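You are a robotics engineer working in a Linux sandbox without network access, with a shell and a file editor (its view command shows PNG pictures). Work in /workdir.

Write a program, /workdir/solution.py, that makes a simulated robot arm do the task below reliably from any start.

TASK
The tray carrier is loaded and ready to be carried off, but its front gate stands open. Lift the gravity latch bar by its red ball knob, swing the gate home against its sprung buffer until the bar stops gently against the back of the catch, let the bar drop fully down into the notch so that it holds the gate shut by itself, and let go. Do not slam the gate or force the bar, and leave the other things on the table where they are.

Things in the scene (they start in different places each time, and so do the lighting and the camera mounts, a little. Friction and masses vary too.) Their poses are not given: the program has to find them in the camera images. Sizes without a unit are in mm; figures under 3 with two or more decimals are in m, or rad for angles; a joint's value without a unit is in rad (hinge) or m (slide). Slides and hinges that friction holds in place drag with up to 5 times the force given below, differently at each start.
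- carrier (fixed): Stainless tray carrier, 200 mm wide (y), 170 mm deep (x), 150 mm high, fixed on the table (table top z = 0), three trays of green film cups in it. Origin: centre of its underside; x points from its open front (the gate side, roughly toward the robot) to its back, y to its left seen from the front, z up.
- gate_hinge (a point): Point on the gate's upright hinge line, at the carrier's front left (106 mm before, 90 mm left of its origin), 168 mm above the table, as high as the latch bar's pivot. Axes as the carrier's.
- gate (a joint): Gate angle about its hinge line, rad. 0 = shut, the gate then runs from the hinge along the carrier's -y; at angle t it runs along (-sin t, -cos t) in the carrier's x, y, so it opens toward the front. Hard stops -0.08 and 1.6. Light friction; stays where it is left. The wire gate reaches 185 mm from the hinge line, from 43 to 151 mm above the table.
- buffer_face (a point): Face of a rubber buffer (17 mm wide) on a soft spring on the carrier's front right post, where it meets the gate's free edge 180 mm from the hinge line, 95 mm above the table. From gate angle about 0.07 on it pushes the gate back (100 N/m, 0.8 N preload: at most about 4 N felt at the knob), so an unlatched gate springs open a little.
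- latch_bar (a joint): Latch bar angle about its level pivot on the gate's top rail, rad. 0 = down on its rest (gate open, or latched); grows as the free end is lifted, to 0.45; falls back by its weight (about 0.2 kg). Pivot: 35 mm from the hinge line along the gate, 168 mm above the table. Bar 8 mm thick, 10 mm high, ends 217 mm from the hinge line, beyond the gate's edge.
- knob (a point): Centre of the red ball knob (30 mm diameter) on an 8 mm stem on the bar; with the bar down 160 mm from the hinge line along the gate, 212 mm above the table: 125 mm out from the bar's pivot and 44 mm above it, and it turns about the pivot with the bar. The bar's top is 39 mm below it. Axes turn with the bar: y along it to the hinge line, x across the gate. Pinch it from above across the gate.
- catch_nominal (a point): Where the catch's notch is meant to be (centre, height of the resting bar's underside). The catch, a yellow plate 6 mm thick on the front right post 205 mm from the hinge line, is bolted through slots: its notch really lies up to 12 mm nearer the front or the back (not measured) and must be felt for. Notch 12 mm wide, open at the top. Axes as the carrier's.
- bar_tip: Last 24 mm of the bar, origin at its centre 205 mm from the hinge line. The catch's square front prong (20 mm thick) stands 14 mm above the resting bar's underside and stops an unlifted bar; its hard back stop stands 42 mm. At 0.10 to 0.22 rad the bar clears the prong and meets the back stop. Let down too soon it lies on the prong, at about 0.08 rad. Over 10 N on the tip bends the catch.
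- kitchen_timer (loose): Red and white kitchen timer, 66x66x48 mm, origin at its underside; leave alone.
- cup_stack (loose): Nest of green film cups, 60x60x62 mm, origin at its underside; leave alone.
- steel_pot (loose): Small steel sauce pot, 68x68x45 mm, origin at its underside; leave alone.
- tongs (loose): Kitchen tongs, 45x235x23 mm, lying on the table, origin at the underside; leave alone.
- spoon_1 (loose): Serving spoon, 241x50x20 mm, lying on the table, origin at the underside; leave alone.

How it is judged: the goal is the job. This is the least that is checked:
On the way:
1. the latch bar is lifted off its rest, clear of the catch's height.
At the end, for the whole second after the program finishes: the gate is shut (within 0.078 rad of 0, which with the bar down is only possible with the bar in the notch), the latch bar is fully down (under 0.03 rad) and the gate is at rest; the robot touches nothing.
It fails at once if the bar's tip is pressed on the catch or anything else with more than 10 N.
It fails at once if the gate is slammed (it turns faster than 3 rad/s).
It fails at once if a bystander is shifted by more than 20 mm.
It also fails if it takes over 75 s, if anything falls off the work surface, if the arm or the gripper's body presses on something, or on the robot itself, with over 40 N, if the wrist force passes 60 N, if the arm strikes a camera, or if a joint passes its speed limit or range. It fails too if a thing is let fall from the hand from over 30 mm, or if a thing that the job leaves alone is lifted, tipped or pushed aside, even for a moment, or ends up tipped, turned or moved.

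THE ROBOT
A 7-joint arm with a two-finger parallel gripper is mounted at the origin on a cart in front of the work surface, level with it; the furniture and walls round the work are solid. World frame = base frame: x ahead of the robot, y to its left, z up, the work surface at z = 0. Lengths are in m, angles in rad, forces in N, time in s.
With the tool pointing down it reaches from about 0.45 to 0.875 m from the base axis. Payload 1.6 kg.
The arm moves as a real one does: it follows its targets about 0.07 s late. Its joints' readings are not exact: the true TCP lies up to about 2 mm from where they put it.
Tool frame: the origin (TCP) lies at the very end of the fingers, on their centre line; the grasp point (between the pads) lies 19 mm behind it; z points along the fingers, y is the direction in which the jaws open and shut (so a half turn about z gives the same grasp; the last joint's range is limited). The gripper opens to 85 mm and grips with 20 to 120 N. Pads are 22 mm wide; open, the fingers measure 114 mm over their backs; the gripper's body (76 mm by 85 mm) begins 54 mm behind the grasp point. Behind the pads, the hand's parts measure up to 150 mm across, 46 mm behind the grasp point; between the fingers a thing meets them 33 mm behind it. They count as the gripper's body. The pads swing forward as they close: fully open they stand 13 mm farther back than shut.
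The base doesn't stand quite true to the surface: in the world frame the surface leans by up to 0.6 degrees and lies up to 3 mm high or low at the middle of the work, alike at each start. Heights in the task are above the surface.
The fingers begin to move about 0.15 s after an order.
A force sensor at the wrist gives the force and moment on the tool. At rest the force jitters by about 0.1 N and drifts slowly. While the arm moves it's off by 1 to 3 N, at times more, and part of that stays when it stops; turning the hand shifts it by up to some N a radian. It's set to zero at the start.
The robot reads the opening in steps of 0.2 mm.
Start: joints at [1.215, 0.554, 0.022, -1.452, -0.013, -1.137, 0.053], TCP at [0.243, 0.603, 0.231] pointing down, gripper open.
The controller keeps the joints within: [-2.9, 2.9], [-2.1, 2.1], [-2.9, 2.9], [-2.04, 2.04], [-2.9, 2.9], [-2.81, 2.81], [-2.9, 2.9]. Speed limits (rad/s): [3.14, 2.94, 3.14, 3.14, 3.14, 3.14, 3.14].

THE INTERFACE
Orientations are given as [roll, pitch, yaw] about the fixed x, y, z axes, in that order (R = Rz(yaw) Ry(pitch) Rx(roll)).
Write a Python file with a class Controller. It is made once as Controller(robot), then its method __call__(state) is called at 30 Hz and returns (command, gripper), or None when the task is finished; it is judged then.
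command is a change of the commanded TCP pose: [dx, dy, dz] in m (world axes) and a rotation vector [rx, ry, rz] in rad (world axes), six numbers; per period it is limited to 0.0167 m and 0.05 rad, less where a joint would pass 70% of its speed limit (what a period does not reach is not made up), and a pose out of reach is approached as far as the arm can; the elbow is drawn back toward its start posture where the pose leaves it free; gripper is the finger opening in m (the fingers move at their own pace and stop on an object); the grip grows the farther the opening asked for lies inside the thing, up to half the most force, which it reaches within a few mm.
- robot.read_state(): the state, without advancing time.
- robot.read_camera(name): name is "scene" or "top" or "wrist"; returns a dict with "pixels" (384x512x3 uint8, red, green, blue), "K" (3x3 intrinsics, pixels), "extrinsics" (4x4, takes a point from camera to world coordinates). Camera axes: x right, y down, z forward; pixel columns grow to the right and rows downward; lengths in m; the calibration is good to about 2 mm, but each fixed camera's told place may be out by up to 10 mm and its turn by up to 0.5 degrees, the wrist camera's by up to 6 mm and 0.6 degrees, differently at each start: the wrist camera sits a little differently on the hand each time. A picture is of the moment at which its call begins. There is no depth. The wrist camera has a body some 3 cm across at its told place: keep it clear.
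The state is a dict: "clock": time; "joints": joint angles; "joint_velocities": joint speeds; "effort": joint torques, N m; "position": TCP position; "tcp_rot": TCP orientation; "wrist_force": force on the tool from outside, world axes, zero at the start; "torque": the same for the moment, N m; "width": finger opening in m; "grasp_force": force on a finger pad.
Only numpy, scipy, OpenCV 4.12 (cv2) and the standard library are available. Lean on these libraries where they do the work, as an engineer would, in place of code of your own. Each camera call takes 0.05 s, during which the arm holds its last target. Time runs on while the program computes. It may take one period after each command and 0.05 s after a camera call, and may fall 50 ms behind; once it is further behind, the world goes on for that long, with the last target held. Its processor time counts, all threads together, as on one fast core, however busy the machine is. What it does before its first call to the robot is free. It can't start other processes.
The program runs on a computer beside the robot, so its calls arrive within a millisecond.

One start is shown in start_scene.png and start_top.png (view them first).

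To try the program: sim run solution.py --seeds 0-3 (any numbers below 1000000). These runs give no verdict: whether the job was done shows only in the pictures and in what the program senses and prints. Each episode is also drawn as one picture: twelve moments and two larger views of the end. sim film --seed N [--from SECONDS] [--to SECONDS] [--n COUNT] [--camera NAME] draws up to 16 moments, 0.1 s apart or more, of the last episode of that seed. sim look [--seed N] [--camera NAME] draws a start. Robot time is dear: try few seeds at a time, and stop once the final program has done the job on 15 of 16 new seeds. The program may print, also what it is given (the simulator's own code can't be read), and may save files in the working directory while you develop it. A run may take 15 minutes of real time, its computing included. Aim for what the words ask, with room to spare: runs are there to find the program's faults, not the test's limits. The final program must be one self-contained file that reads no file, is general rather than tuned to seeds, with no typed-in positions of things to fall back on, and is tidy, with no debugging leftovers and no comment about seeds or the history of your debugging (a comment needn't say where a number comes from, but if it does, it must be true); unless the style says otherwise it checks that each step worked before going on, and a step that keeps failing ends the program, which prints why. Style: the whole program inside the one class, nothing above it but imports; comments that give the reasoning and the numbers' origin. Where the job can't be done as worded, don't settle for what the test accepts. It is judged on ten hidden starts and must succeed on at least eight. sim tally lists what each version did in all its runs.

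View /workdir/start_scene.png

View /workdir/start_top.png

```bash
cd /workdir; ls -la; sim --help; sim run --help; sim look --help; sim film --help; python3 -c "import matplotlib; print(matplotlib.__version__)"; nproc
```

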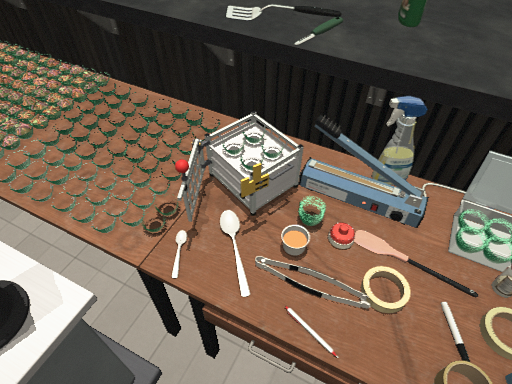

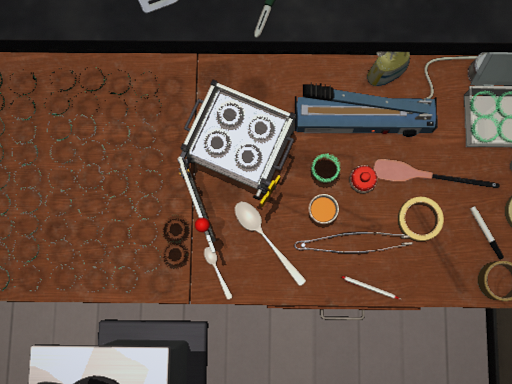

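```text
total 640
drwxr-xr-x  3 agent agent   4096 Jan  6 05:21 .
drwxr-xr-x 23 root  root    4096 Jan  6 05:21 ..
drwxr-xr-x  2 agent agent   4096 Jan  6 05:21 pics
-rw-r--r--  1 agent agent 360806 Jan  1  1970 start_scene.png
-rw-r--r--  1 agent agent 275771 Jan  1  1970 start_top.png
usage: sim [-h] {run,look,film,tally} ...

positional arguments:
  {run,look,film,tally}

options:
  -h, --help            show this help message and exit
usage: sim run [-h] [--seeds SEEDS] [--film] program

positional arguments:
  program

options:
  -h, --help     show this help message and exit
  --seeds SEEDS
  --film
usage: sim look [-h] [--seed SEED] [--camera CAMERA]

options:
  -h, --help       show this help message and exit
  --seed SEED
  --camera CAMERA
usage: sim film [-h] [--seed SEED] [--from START] [--to STOP] [--n N]
                [--camera CAMERA]

options:
  -h, --help       show this help message and exit
  --seed SEED
  --from START
  --to STOP
  --n N
  --camera CAMERA
4
Traceback (most recent call last):
  File "<string>", line 1, in <module>
    import matplotlib; print(matplotlib.__version__)
    ^^^^^^^^^^^^^^^^^
ModuleNotFoundError: No module named 'matplotlib'
```

```bash
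cd /workdir; for s in 1 2 3 4 5 6; do sim look --seed $s --camera top; done; sim look --seed 1 --camera wrist; sim look --seed 1; ls pics; sim tally
```

```text
picture: /workdir/pics/look_1.png
picture: /workdir/pics/look_2.png
picture: /workdir/pics/look_3.png
picture: /workdir/pics/look_4.png
picture: /workdir/pics/look_5.png
picture: /workdir/pics/look_6.png
picture: /workdir/pics/look_7.png
picture: /workdir/pics/look_8.png
look_1.png
look_2.png
look_3.png
look_4.png
look_5.png
look_6.png
look_7.png
look_8.png
no runs yet
```

```bash
cd /workdir; python3 -c "
import cv2,numpy as np
im=[cv2.imread(f'pics/look_{i}.png') for i in range(1,9)]
print([i.shape for i in im])
im.append(im[0]*0)
cv2.imwrite('m.png',np.vstack([np.hstack(im[i:i+3]) for i in (0,3,6)]))"
```

View /workdir/m.png

```text
[(384, 512, 3), (384, 512, 3), (384, 512, 3), (384, 512, 3), (384, 512, 3), (384, 512, 3), (384, 512, 3), (384, 512, 3)]
```

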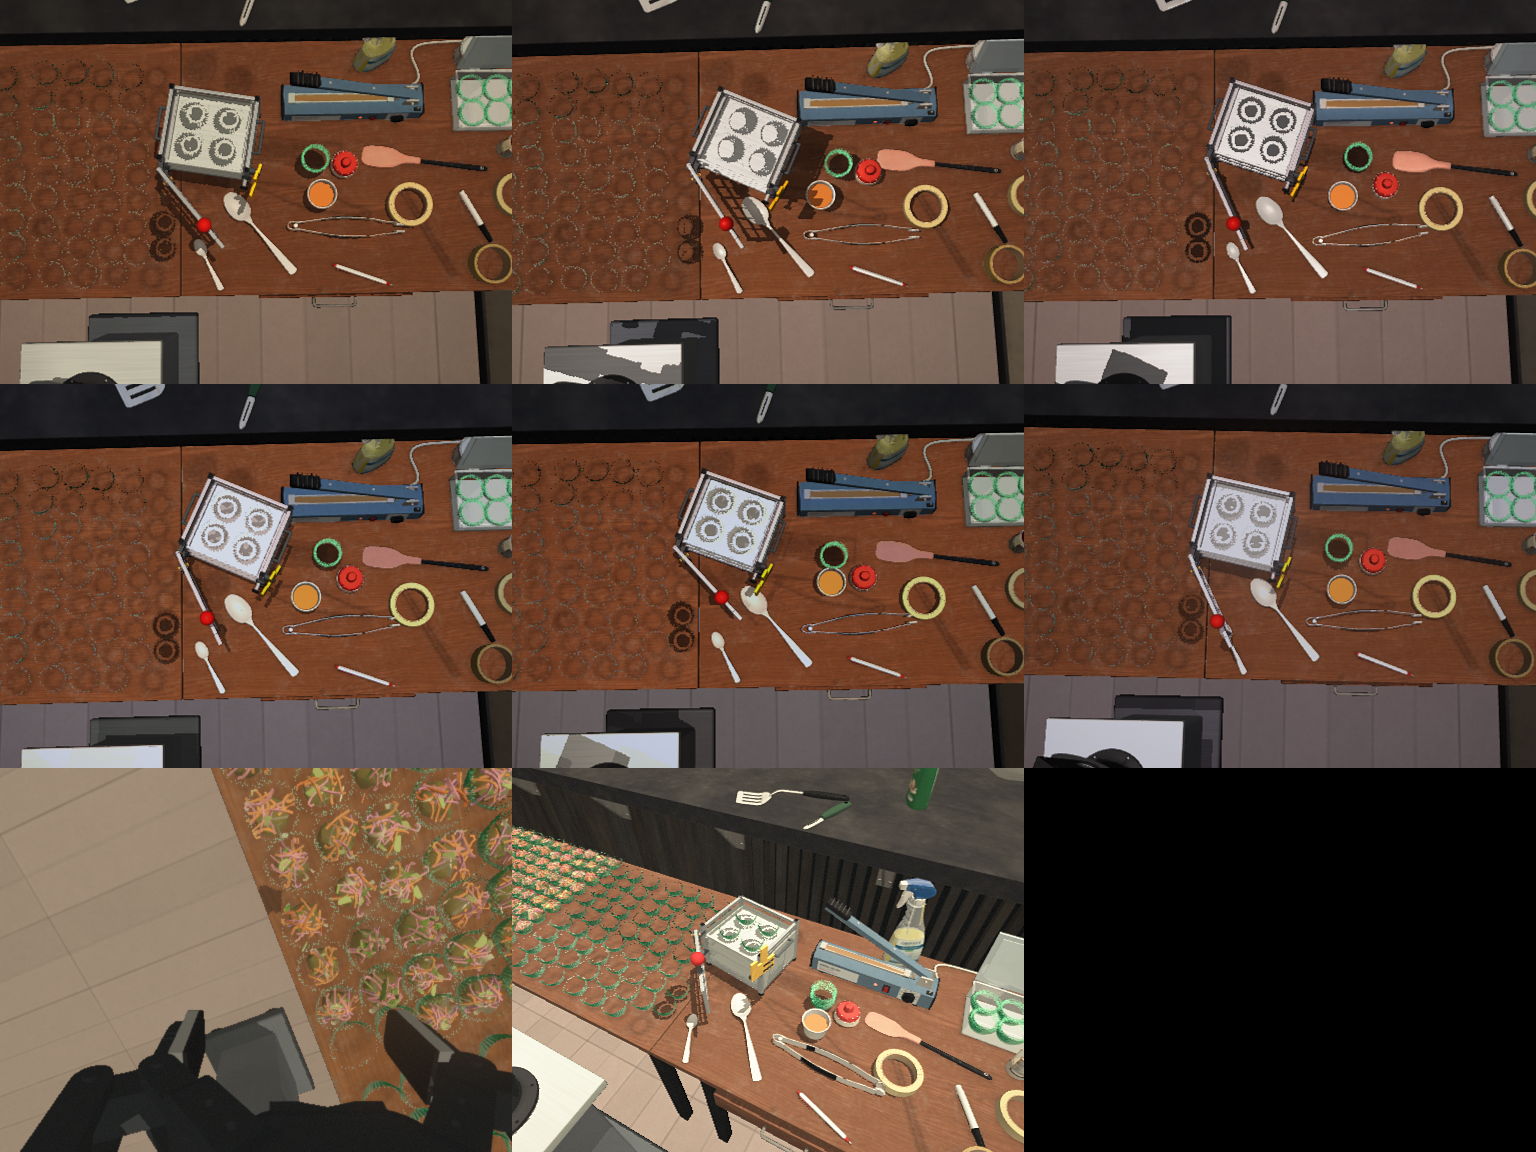

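```bash
mkdir -p /workdir/dev && cd /workdir && cat > dev/probe0.py <<'E'
import numpy as np, pickle, time
class Controller:
    def __init__(s, robot):
        s.r=robot
    def __call__(s, st):
        np.set_printoptions(precision=4,suppress=True)
        print(st)
        d={'st':st}
        for n in ('scene','top','wrist'):
            c=s.r.read_camera(n); d[n]=c
            print(n,c['K'],c['extrinsics'],sep='\n')
        pickle.dump(d,open('dev/p0_%d.pkl'%(time.time()*10),'wb'))
        return None
E
sim run dev/probe0.py --seeds 1; ls dev
```

```text
seed 1: ran (1.45 s)
  peaks (forces smoothed over 0.04 s; joint_speed as a share of its limit): {'wrist_N': 0.02, 'joint_speed': 0.0}
  printed:
    {'clock': 0.0, 'joints': array([ 1.2152,  0.5537,  0.0225, -1.4525, -0.0129, -1.1366,  0.0528]), 'joint_velocities': array([-0.0016, -0.0001,  0.0023,  0.0016,  0.0009,  0.0008,  0.001 ]), 'effort': array([  0.307 , -45.5844,  -1.5209,  12.7076,  -0.4742,   0.0034,
             0.0476]), 'position': array([0.2432, 0.6023, 0.2309]), 'tcp_rot': array([-3.1416,  0.0011,  1.1871]), 'wrist_force': array([0., 0., 0.]), 'torque': array([ 0.0039, -0.009 ,  0.0027]), 'grasp_force': 0.0, 'width': 0.085409}
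    scene
    [[354.4003   0.     255.794 ]
     [  0.     354.4003 190.4011]
     [  0.       0.       1.    ]]
    [[ 0.4493 -0.6448  0.6183  0.0018]
     [-0.8934 -0.3255  0.3096 -0.6433]
     [ 0.0016 -0.6915 -0.7223  0.7512]
     [ 0.      0.      0.      1.    ]]
    top
    [[613.9362   0.     264.1854]
     [  0.     613.9362 182.7436]
     [  0.       0.       1.    ]]
    [[-0.019  -0.9893  0.1448  0.2915]
     [-0.9998  0.0181 -0.0075 -0.3786]
     [ 0.0048 -0.1449 -0.9894  1.432 ]
     [ 0.      0.      0.      1.    ]]
    wrist
    [[301.1099   0.     252.51  ]
     [  0.     301.1099 188.425 ]
     [  0.       0.       1.    ]]
    [[ 0.9273 -0.3602 -0.1019  0.2464]
     [-0.3743 -0.8926 -0.2513  0.6745]
     [-0.0005  0.2712 -0.9625  0.3733]
     [ 0.      0.      0.      1.    ]]
1 run
p0_17992129520.pkl
probe0.py
```

```bash
cd /workdir && cat > dev/probe1.py <<'E'
import numpy as np, pickle, time, cv2
from scipy.spatial.transform import Rotation as Rot
class Controller:
    def __init__(s, robot):
        s.r=robot; s.g=s.run(); s.grip=0.085
    def __call__(s, st):
        s.st=st
        return next(s.g,None)
    def blobs(s,c):
        p=c['pixels'].astype(int)
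        m=((p[...,0]>60)&(p[...,1]<0.3*p[...,0])&(p[...,2]<0.3*p[...,0])).astype(np.uint8)
        n,l,stt,cen=cv2.connectedComponentsWithStats(m)
        return [(cen[i],stt[i,4]) for i in range(1,n) if stt[i,4]>40]
    def at(s,c,uv,z):
        E=c['extrinsics']; d=E[:3,:3]@np.linalg.solve(c['K'],[uv[0],uv[1],1])
        return E[:3,3]+d*(z-E[2,3])/d[2]
    def step(s,p,R):
        dp=p-s.p; dr=(R*s.R.inv()).as_rotvec(); s.p=p; s.R=R
        return np.r_[dp,dr],s.grip
    def move(s,p,yaw,v=0.3,w=1.0):
        p0=s.p.copy(); y0=s.yaw
        a=np.array([np.hypot(*p0[:2]),np.arctan2(p0[1],p0[0]),p0[2]]); b=np.array([np.hypot(*p[:2]),np.arctan2(p[1],p[0]),p[2]])
        L=np.linalg.norm((b-a)*[1,a[0],1])
        n=int(30*max(L/v,abs(yaw-y0)/w,0.3)*1.5)
        for i in range(1,n+1):
            u=i/n; u=u*u*(3-2*u); q=a+(b-a)*u
            q[2]=a[2]+(b[2]-a[2])*min(1,u*3)
            yield s.step(np.array([q[0]*np.cos(q[1]),q[0]*np.sin(q[1]),q[2]]),Rot.from_euler('xyz',[np.pi,0,y0+(yaw-y0)*u]))
        s.yaw=yaw
        for i in range(10): yield np.zeros(6),s.grip
    def run(s):
        np.set_printoptions(precision=4,suppress=True)
        s.p=s.st['position'].copy(); s.R=Rot.from_euler('xyz',s.st['tcp_rot']); s.yaw=s.st['tcp_rot'][2]
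        d={n:s.r.read_camera(n) for n in ('top','scene','wrist')}
        A=[s.at(d['top'],u,0.212) for u,_ in s.blobs(d['top'])]
        B=[s.at(d['scene'],u,0.212) for u,_ in s.blobs(d['scene'])]
        e,k=min(((np.linalg.norm(a-b),(a+b)/2) for a in A for b in B),key=lambda t:t[0])
        print(e,k,A,B)
        d['views']=[]
        for off,yaw in (((0.06,0.0,0.13),0.6),((0.06,-0.06,0.10),-0.4),((0.06,0.0,0.10),-1.6),((0.0,0,0.06),-1.6),((0.0,0,0.06),0.0)):
            yield from s.move(k+off,yaw)
            print(s.st['clock'],s.st['position']-s.p,s.st['tcp_rot'],s.st['joints'],s.st['wrist_force'])
            d['views'].append((s.st,s.r.read_camera('wrist')))
        pickle.dump(d,open('dev/p1_%d.pkl'%(time.time()*10),'wb'))
E
sim run dev/probe1.py --seeds 1-2; ls dev pics
```

```text
seed 1: ran (15.17 s)
  peaks (forces smoothed over 0.04 s; joint_speed as a share of its limit): {'wrist_N': 3.26, 'joint_speed': 0.32}
  printed:
    0.01725141322138281 [ 0.3896 -0.2741  0.212 ] [array([ 0.5075, -0.5506,  0.212 ]), array([ 0.3879, -0.2656,  0.212 ])] [array([ 0.3912, -0.2825,  0.212 ])]
    6.15 [0.0003 0.0006 0.0004] [ 3.1416 -0.0011  0.6006] [-0.3388  0.292  -0.2011 -1.5857  0.0613 -1.2695 -1.1502] [-0.3634  0.1085  0.0176]
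    8.0333 [0.0006 0.0004 0.0005] [-3.1416 -0.0014 -0.3999] [-0.405   0.3878 -0.2557 -1.5374  0.1021 -1.2281 -0.2767] [-0.313   0.044   0.1259]
    10.2167 [0.0003 0.0006 0.0004] [ 3.1414 -0.0009 -1.5998] [-0.2633  0.3368 -0.3031 -1.616   0.1049 -1.2046  1.0121] [-0.1217  0.4347 -0.3022]
    11.0333 [0.0007 0.0003 0.0004] [-3.1416 -0.0012 -1.5994] [-0.3118  0.2769 -0.2946 -1.7995  0.0891 -1.0775  0.9616] [-0.2626  0.8401  0.194 ]
    13.8167 [-0.0007  0.      0.0004] [ 3.1405 -0.0002  0.0001] [-0.518   0.2217 -0.0443 -1.8485  0.0102 -1.0709 -0.5659] [-0.0074  0.1962 -0.3277]
seed 2: ran (15.17 s)
  peaks (forces smoothed over 0.04 s; joint_speed as a share of its limit): {'wrist_N': 3.26, 'joint_speed': 0.32}
  printed:
    0.01723559897165594 [ 0.4031 -0.2826  0.212 ] [array([ 0.5122, -0.5797,  0.212 ]), array([ 0.4116, -0.2815,  0.212 ])] [array([ 0.3945, -0.2838,  0.212 ])]
    6.15 [0.0003 0.0006 0.0004] [ 3.1416 -0.0011  0.6006] [-0.3579  0.3186 -0.1842 -1.5483  0.0609 -1.2798 -1.1509] [-0.0504  0.0961  0.1908]
    8.0333 [0.0006 0.0004 0.0005] [-3.1415 -0.0013 -0.3999] [-0.4185  0.4144 -0.2428 -1.4969  0.1029 -1.2415 -0.2746] [-0.1235 -0.2093  0.2419]
    10.2167 [0.0003 0.0006 0.0004] [ 3.1414 -0.0009 -1.5998] [-0.2772  0.365  -0.2958 -1.5764  0.1103 -1.2164  1.0071] [-0.2196 -0.2531 -0.1951]
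    11.0333 [0.0007 0.0004 0.0002] [ 3.1415 -0.0011 -1.5994] [-0.3304  0.3026 -0.2788 -1.7642  0.0916 -1.087   0.9598] [-0.0286 -0.5152 -0.0962]
    13.8167 [-0.0006  0.0002  0.0006] [ 3.1407 -0.0008 -0.0001] [-0.5426  0.2445 -0.0156 -1.8165  0.0039 -1.0794 -0.5592] [ 0.2473 -0.3551  0.0097]
seed 1 drawn, picture: /workdir/pics/film_3_1.png
seed 2 drawn, picture: /workdir/pics/film_3_2.png
2 run
dev:
p0_17992129520.pkl
p1_17992130273.pkl
p1_17992130307.pkl
probe0.py
probe1.py

pics:
film_3_1.png
film_3_2.png
look_1.png
look_2.png
look_3.png
look_4.png
look_5.png
look_6.png
look_7.png
look_8.png
```

```bash
cd /workdir; python3 -c "
import cv2,numpy as np,pickle,glob
for j,f in enumerate(sorted(glob.glob('dev/p1_*'))):
    d=pickle.load(open(f,'rb'))
    im=[c['pixels'][...,::-1] for _,c in d['views']]+[d['scene']['pixels'][...,::-1]]
    cv2.imwrite(f'm{j}.png',np.vstack([np.hstack(im[i:i+3]) for i in (0,3)]))"
```

View /workdir/m0.png

View /workdir/m1.png

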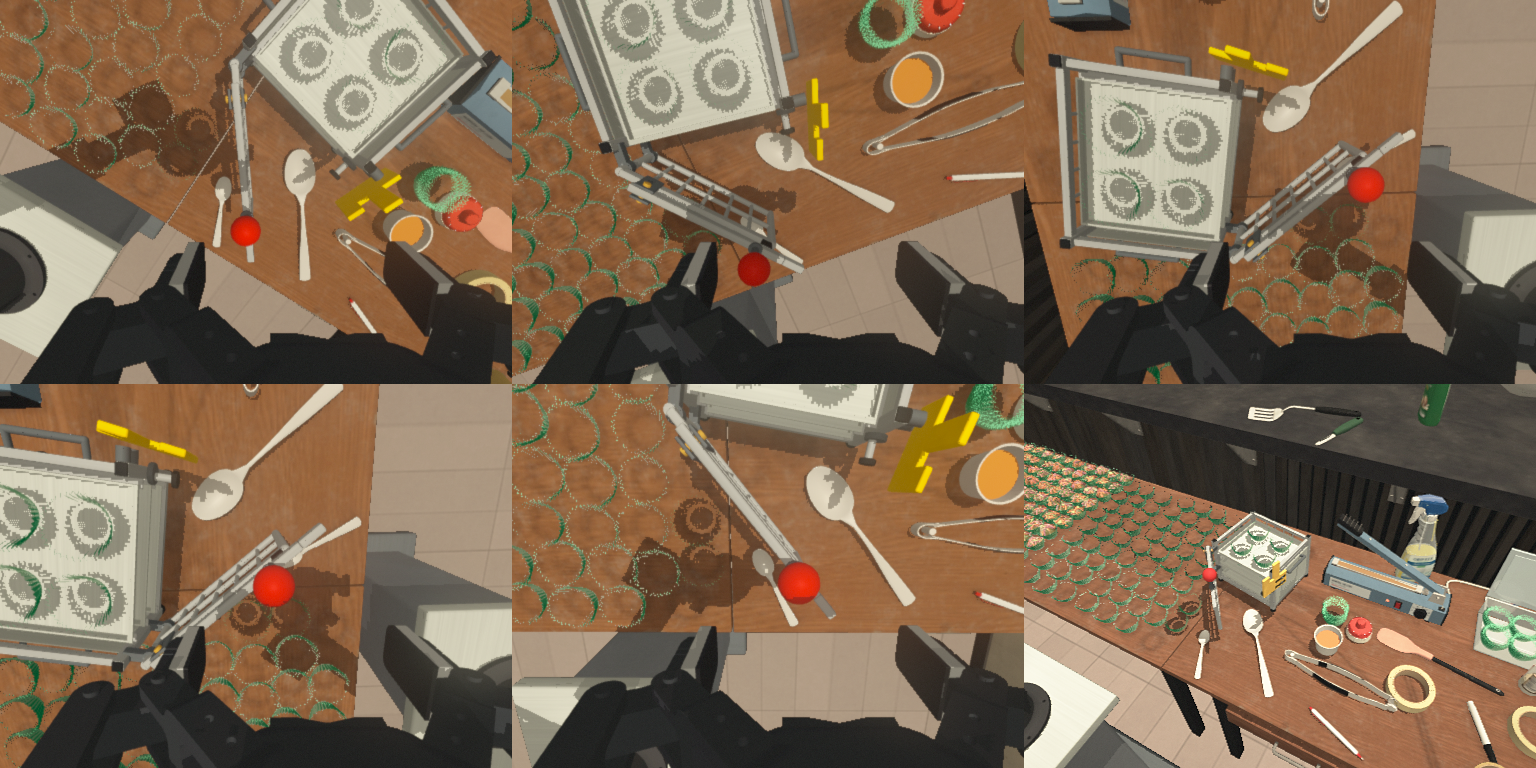

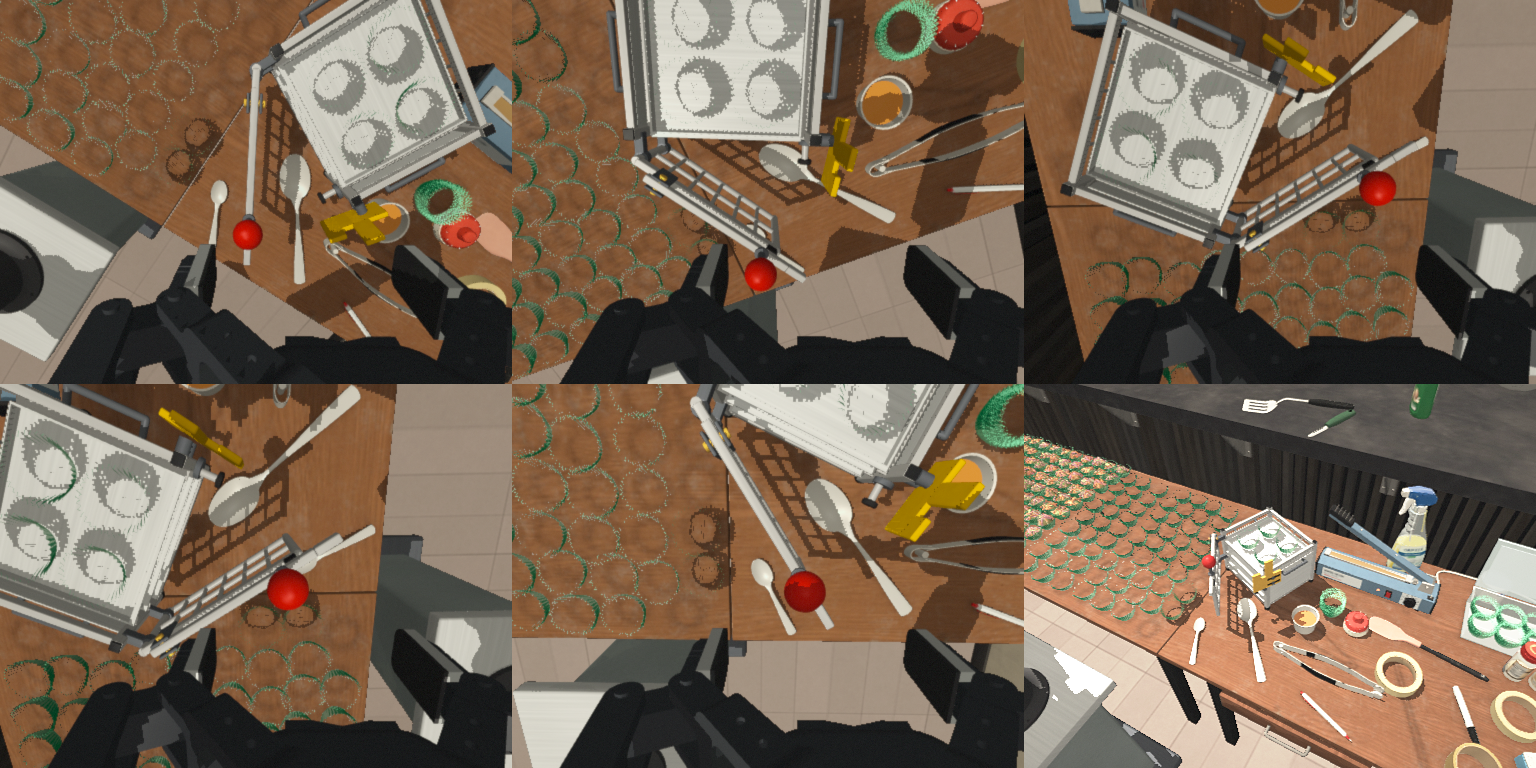

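```bash
cd /workdir; cat > dev/z.py <<'E'
import cv2,numpy as np,pickle,glob
D=[pickle.load(open(f,'rb')) for f in sorted(glob.glob('dev/p1_*'))]
def crop(j,v,x,y,r=64):
    im=D[j]['views'][v][1]['pixels'][...,::-1] if isinstance(v,int) else D[j][v]['pixels'][...,::-1]
    im=cv2.copyMakeBorder(im,r,r,r,r,0)
    return cv2.resize(im[y:y+2*r,x:x+2*r],(512,512),interpolation=cv2.INTER_NEAREST)
cv2.imwrite('m.png',np.vstack([np.hstack([crop(0,4,420,60),crop(1,4,420,110),crop(0,0,370,195,42)]),np.hstack([crop(0,0,240,100),crop(1,0,255,100),crop(0,'scene',240,190,42)])]))
E
python3 dev/z.py
```

View /workdir/m.png

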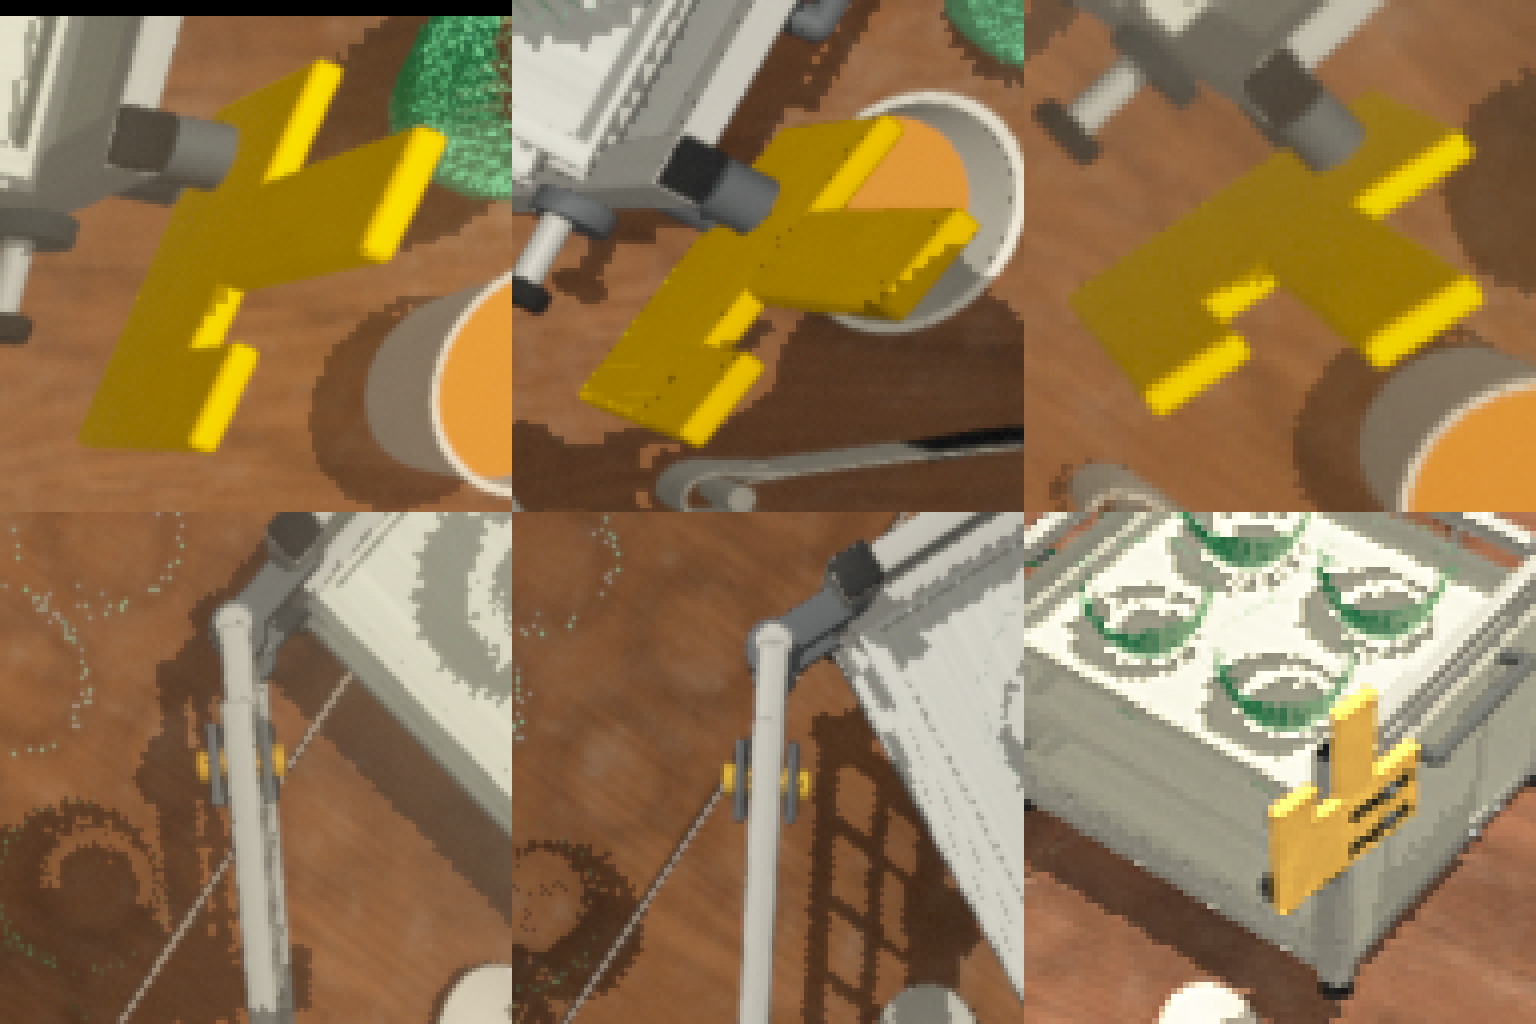

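```bash
cd /workdir; cat > dev/ba.py <<'E'
import cv2,numpy as np,pickle,glob
from scipy.optimize import least_squares
from scipy.spatial.transform import Rotation as Rot
np.set_printoptions(precision=4,suppress=True,linewidth=150)
D=[pickle.load(open(f,'rb')) for f in sorted(glob.glob('dev/p1_*'))]
def ball(c):
    p=c['pixels'].astype(int)
    m=((p[...,0]>50)&(p[...,1]<0.3*p[...,0])&(p[...,2]<0.3*p[...,0])).astype(np.uint8)
    out=[]
    for k in cv2.findContours(m,cv2.RETR_EXTERNAL,cv2.CHAIN_APPROX_NONE)[0]:
        if len(k)<40: continue
        uv=k[:,0].astype(float); r=np.c_[uv,np.ones(len(uv))]@np.linalg.inv(c['K']).T; r/=np.linalg.norm(r,axis=1)[:,None]
        a=np.linalg.lstsq(r,np.ones(len(r)),rcond=None)[0]; ax=a/np.linalg.norm(a); ang=np.arccos(r@ax)
        out.append((ang.std()*301,ax,0.015/np.sin(ang.mean()+0.5/301*ax[2]**1.5)))
    return min(out,key=lambda t:t[0])
def fix(c,x):
    E=c['extrinsics'].copy(); T=np.eye(4); T[:3,:3]=Rot.from_rotvec(x[3:6]).as_matrix(); T[:3,3]=x[:3]
    return E@T
X=[]
for d in D:
    B=[ball(c) for _,c in d['views']]
    def res(x):
        r=[x[:3]/0.004,x[3:6]/0.007]
        for (st,c),(s,ax,rg) in zip(d['views'],B):
            E=fix(c,x); q=(x[6:9]-E[:3,3])@E[:3,:3]
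            r+= [(q/np.linalg.norm(q)-ax)*np.linalg.norm(q)/0.0005,[(np.linalg.norm(q)-rg)/0.005]]
        return np.concatenate(r)
    s=least_squares(res,np.r_[np.zeros(6),.4,-.27,.21]); print(s.x, [round(b[0],2) for b in B]); print(s.fun[6:].reshape(-1,4)*[.5,.5,.5,5]); X.append(s.x)
    for st,c in d['views']:
        T=np.eye(4);T[:3,:3]=Rot.from_euler('xyz',st['tcp_rot']).as_matrix();T[:3,3]=st['position']
        print((np.linalg.inv(T)@c['extrinsics'])[:3,3])
if __name__=='__main__':
    # catch outline
    def ym(c):
        p=c['pixels'].astype(float)
        return ((p[...,0]>60)&(p[...,1]>0.68*p[...,0])&(p[...,2]<0.3*p[...,1])&(p[...,1]<1.0*p[...,0]))
    ims=[]
    for d in D:
        ims.append(np.hstack([np.where(ym(c)[...,None],255,c['pixels'][...,::-1]//3).astype(np.uint8) for c in [d['views'][0][1],d['views'][4][1],d['top']]]))
    cv2.imwrite('m.png',np.vstack(ims))
    for d in D:
        p=d['views'][0][1]['pixels']
    print(D[0]['views'][0][1]['pixels'][97:103,224:249,:].transpose(2,0,1))
    print(D[1]['views'][0][1]['pixels'][100:106,242:267,:].transpose(2,0,1))
E
python3 dev/ba.py
```

View /workdir/m.png

```text
[ 0.0031 -0.0025 -0.0007  0.0064  0.0032 -0.0007  0.3948 -0.2781  0.2079] [np.float64(0.33), np.float64(0.24), np.float64(0.29), np.float64(0.36), np.float64(0.36)]
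[[ 0.0328 -0.1114  0.0163 -6.3918]
 [ 0.4481 -0.3958  0.1212 -5.5163]
 [-0.5199  0.3118  0.1569 -9.0871]
 [ 0.508  -0.1849 -0.0277 -3.829 ]
 [-0.3877  0.3666  0.0308 -6.939 ]]
[ 0.0681 -0.024  -0.1425]
[ 0.0681 -0.024  -0.1425]
[ 0.0681 -0.024  -0.1425]
[ 0.0681 -0.024  -0.1425]
[ 0.068  -0.024  -0.1425]
[-0.0016 -0.0045 -0.0013  0.0047 -0.0004 -0.0044  0.4037 -0.2852  0.2071] [np.float64(0.28), np.float64(0.3), np.float64(0.35), np.float64(0.39), np.float64(0.31)]
[[-0.0312 -0.0177  0.0021 -7.3884]
 [ 0.5045 -0.2275  0.0717 -6.4176]
 [-0.4288  0.1398  0.1428 -3.9752]
 [ 0.3657 -0.0617 -0.0392 -2.1704]
 [-0.4152  0.1292  0.0462 -5.1335]]
[ 0.068  -0.024  -0.1425]
[ 0.068  -0.024  -0.1425]
[ 0.068  -0.024  -0.1425]
[ 0.068  -0.024  -0.1425]
[ 0.0681 -0.024  -0.1425]
[[[110 165 207 197 131 119 127 178 173 181 186 190 191 194 196 185 156 119 119 131 184 217 215 153 127]
  [111 168 209 178 120 118 130 180 182 179 185 189 191 193 195 186 186 129 119 126 166 214 214 157 160]
  [111 165 211 208 137 120 128 156 175 176 185 190 190 192 195 184 166 125 122 128 156 204 203 148 152]
  [106 155 203 202 133 120 125 144 161 171 184 188 190 193 194 184 143 114 120 127 150 190 190 144 112]
  [ 98 133 190 191 132 120 125 129 129 166 184 189 191 193 195 187 162 113 119 124 124 169 175 141 130]
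  [ 97 112 165 165 117 120 122  97 118 163 183 188 190 192 194 188 150 104 117 122  99 109 157 125 132]]

 [[ 76 122 159 151 115 116 116 141 153 173 181 184 186 188 190 177 129 105 114 120 144 169 167 113 103]
  [ 78 124 162 136 106 114 120 142 155 171 179 184 185 187 190 178 152 110 116 117 131 168 167 121 138]
  [ 77 120 163 162 115 116 119 124 147 168 179 184 185 187 190 178 141 105 117 122 123 158 157 114 131]
  [ 73 112 157 156 111 116 118 116 135 163 178 183 184 187 189 178 123  97 117 122 121 147 146 108  86]
  [ 68  94 144 145 107 117 120 104 108 160 178 183 185 187 189 180 142  97 115 120 105 129 135 105  95]
  [ 66  79 122 123  95 115 119  83  99 156 177 182 185 186 189 182 139  95 113 118  92  90 134  94  93]]

 [[ 46  53  62  64  97 108 101  76 118 156 165 168 170 172 174 160  88  82 105 106  72  67  66  61  79]
  [ 46  53  61  59  90 107 105  77 106 152 162 167 170 172 174 158  95  80 105 105  73  66  67  72 115]
  [ 49  55  61  66  83 107 107  74  99 149 163 168 170 172 174 159  98  74 106 109  72  64  62  66 108]
  [ 46  52  60  62  78 104 106  71  92 145 162 166 169 172 174 162  93  70 106 110  77  62  60  53  64]
  [ 43  45  55  58  72 105 107  69  79 142 162 167 170 172 173 164 109  71 104 110  77  61  70  57  62]
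  [ 43  46  51  48  65 104 109  65  73 140 161 167 170 170 173 167 118  78 103 110  82  67 108  67  60]]]
[[[122 138 214 215 181 120  93  85 143 187 202 199 197 193 190 176 141 162 119  95  93 149 151 126 130]
  [118 140 220 222 170 117  94 103 180 190 202 199 197 194 188 175 158 177 122  94 118 206 207 151 127]
  [115 147 216 217 162 113  96 103 146 188 200 199 196 192 188 175 182 185 124  95 138 214 222 158 124]
  [106 138 208 210 160 115  93 101 144 188 200 199 196 192 187 176 195 166 117 100 144 174 219 158 123]
  [ 91 152 193 194 149 112  94 106 169 191 200 199 196 192 187 169 164 153 115  95 113 170 216 155 118]
  [ 91 144 167 168 130 110  92  91 141 189 201 199 195 191 185 165 146 138 113  94 117 196 203 146  97]]

 [[ 80  99 173 176 145 114  95  74 121 182 198 196 194 189 185 173 128 131 113  97  79 113 115  90  85]
  [ 79 101 178 182 138 114  95  85 149 183 198 196 194 190 185 171 139 143 116  94  96 165 166 111  86]
  [ 77 108 175 177 132 111  96  86 123 183 196 195 192 189 184 170 156 152 116  94 111 174 182 119  84]
  [ 71 108 167 170 130 112  94  82 123 183 196 196 193 189 183 169 165 139 113  95 116 138 180 119  83]
  [ 71 131 154 155 121 111  94  86 141 184 195 194 192 188 183 165 137 127 113  95  91 133 176 116  79]
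  [ 75 124 133 131 108 108  92  77 125 186 197 195 192 187 183 161 123 116 111  94  94 157 163 107  66]]

 [[ 50  45  62  63  66 103  93  54  81 169 186 184 182 179 174 161 103  68 104  94  60  43  43  44  50]
  [ 47  42  62  67  70 106  92  56  87 169 187 184 182 179 173 159 102  69 104  93  58  60  60  49  50]
  [ 44  47  63  65  71 105  94  56  83 171 185 184 181 177 173 156  98  74 103  90  62  63  63  50  48]
  [ 44  62  62  61  72 106  91  52  84 171 185 184 182 177 173 154  95  74 104  89  63  48  65  51  49]
  [ 55 108  68  57  69 105  92  53  92 171 185 183 181 177 172 152  85  75 106  91  53  47  62  51  46]
  [ 64 104  61  48  68 104  90  53  96 173 186 184 181 177 171 148  80  74 105  90  52  55  58  47  38]]]
```

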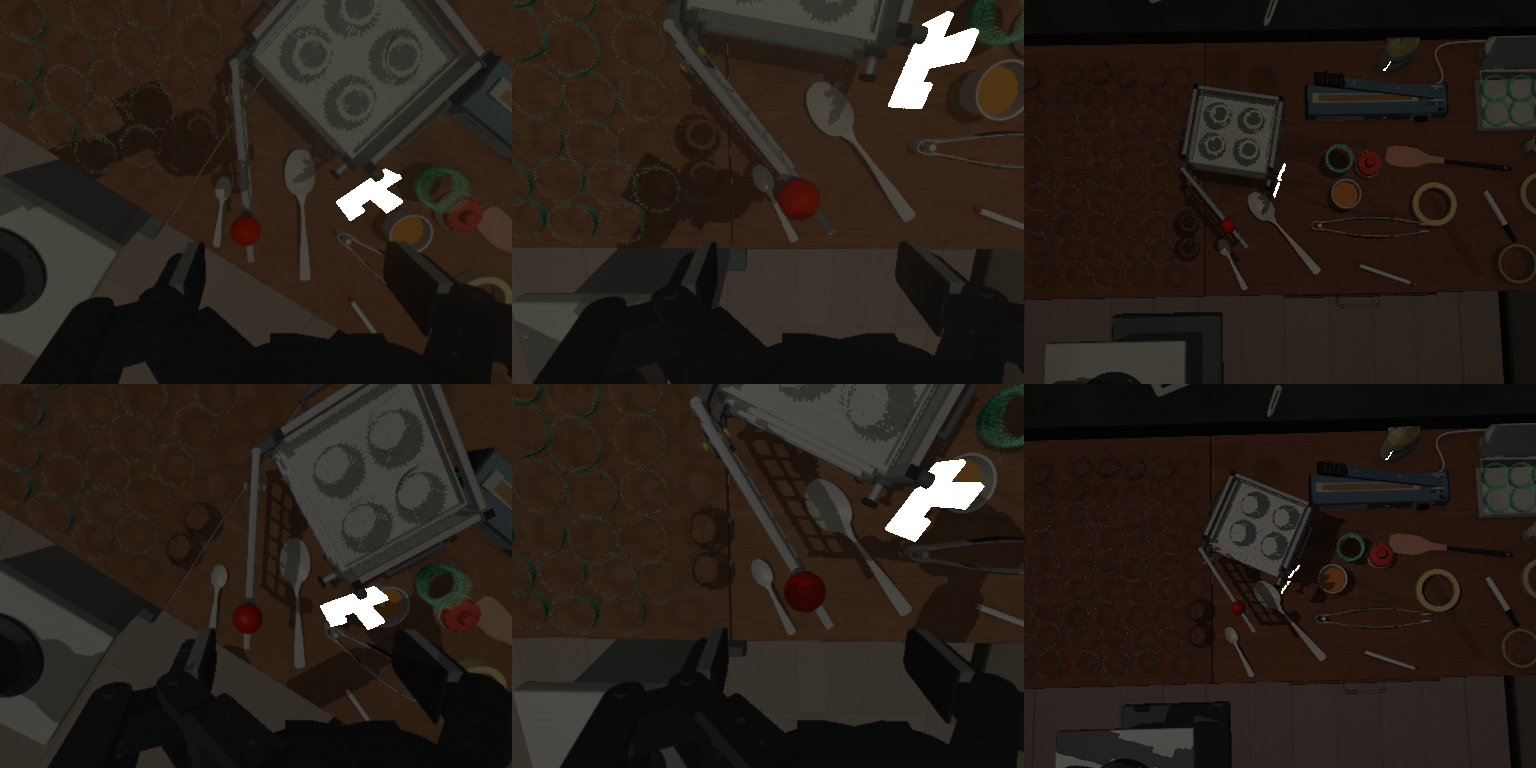

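```bash
cd /workdir; cat > dev/plate.py <<'E'
import sys; sys.path.insert(0,'dev')
from ba import *
def ym(c):
    p=c['pixels'].astype(float)
    return ((p[...,0]>60)&(p[...,1]>0.68*p[...,0])&(p[...,2]<0.3*p[...,1])&(p[...,1]<1.0*p[...,0])).astype(np.uint8)
def outline(c):
    m=cv2.resize(ym(c)*255,None,fx=2,fy=2,interpolation=cv2.INTER_LINEAR)>127
    k=max(cv2.findContours(m.astype(np.uint8),cv2.RETR_EXTERNAL,cv2.CHAIN_APPROX_NONE)[0],key=len)[::2,0]
    return (k-0.5)/2
def boxes(g):
    fr,pt,fl,sw,stp,te,tt,bo,th=g
    return [(fr,-.006,bo,pt),(fr,te,bo,fl),(.006,sw,bo,stp),(.006,te,bo,tt)],th
def proj(c,E,P):
    q=(P-E[:3,3])@E[:3,:3]@c['K'].T; return q[:,:2]/q[:,2:]
def hulls(c,E,n,yaw,g):
    R=Rot.from_euler('z',yaw).as_matrix(); B,th=boxes(g)
    for x0,x1,z0,z1 in B:
        P=np.array([[x,y,z] for x in (x0,x1) for y in (-th,th) for z in (z0,z1)])@R.T+n
        uv=proj(c,E,P); yield uv[cv2.convexHull(uv.astype(np.float32),returnPoints=False)[:,0]]
def sd(c,E,n,yaw,g,pts):
    o=[]
    for h in hulls(c,E,n,yaw,g):
        e=np.roll(h,-1,0)-h; nn=np.c_[e[:,1],-e[:,0]]/np.linalg.norm(e,axis=1)[:,None]
        o.append((pts@nn.T-(h*nn).sum(1)).max(1))
    return np.min(o,0)
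ims=[]
for d,x in zip(D,X):
    O=[outline(c) for _,c in d['views']]
    c=d['views'][0][1];E=fix(c,x); r=E[:3,:3]@np.linalg.solve(c['K'],[*O[0].mean(0),1]); p=E[:3,3]+r*(0.16-E[2,3])/r[2]
    g0=np.array([-.026,.014,-.002,.026,.042,.05,.014,-.025,.003])
    def res(y):
        g=y[4:].copy(); g[4]=.042
        return np.concatenate([sd(c,fix(c,x),y[:3],y[3],g,o) for (_,c),o in zip(d['views'],O)]+[(y[4:]-g0)*10])
    s=least_squares(res,np.r_[p[0]-.012,p[1],x[8]-.049,-.3,g0],loss='soft_l1',x_scale=[.001]*3+[.01]+[.001]*9)
    s=least_squares(res,s.x,loss='cauchy',f_scale=.7,x_scale=[.001]*3+[.01]+[.001]*9)
    y=s.x; print(y[:4],y[4:]*1000,np.median(abs(s.fun)),'dz',x[8]-y[2])
    K=x[6:8];N=y[:2];L=np.linalg.norm(N-K);u=(N-K)/L;a=(.16**2-.205**2+L*L)/2/L;H=K+a*u+np.sqrt(.16**2-a*a)*np.array([-u[1],u[0]])
    print('H',H,'bearing',np.arctan2(*(N-H)[::-1])+np.pi/2,'gate',np.arctan2(*(K-H)[::-1])+np.pi/2)
    row=[]
    for v in (0,4):
        c=d['views'][v][1];E=fix(c,x); im=cv2.resize(c['pixels'][...,::-1],None,fx=3,fy=3,interpolation=cv2.INTER_NEAREST)
        for h in hulls(c,E,y[:3],y[3],y[4:]): cv2.polylines(im,[np.round(h*3+1).astype(np.int32)],True,(255,0,0))
        for q in proj(c,E,np.array([[*H,x[8]-.044],[*(H+(K-H)*35/160),x[8]-.044],[*(H+(K-H)*217/160),x[8]-.039]])): cv2.circle(im,tuple(np.round(q*3+1).astype(int)),3,(255,0,255),-1)
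        row.append(im[:820,620:1420] if v==0 else im[:820,420:1480])
    ims.append(np.hstack(row))
cv2.imwrite('m.png',np.vstack(ims))
E
python3 dev/plate.py | tail -4
```

View /workdir/m.png

```text
[ 0.4834 -0.3814  0.1603 -0.3135] [-25.894   12.9553  -3.7175  25.4337  42.      48.1661  -2.8247 -42.6006   2.4947] 0.4319317166520342 dz 0.047642526140297375
H [ 0.5211 -0.1798] bearing -0.18489005239884815 gate -0.9096323257012333
[ 0.4581 -0.3904  0.159  -0.5779] [-25.5129  13.6931  -2.8928  25.5483  42.      48.2586  -2.3617 -42.1685   2.6014] 0.44906308210846646 dz 0.048103813247838384
H [ 0.5409 -0.2029] bearing -0.4158194972117073 gate -1.0302668239483124
```

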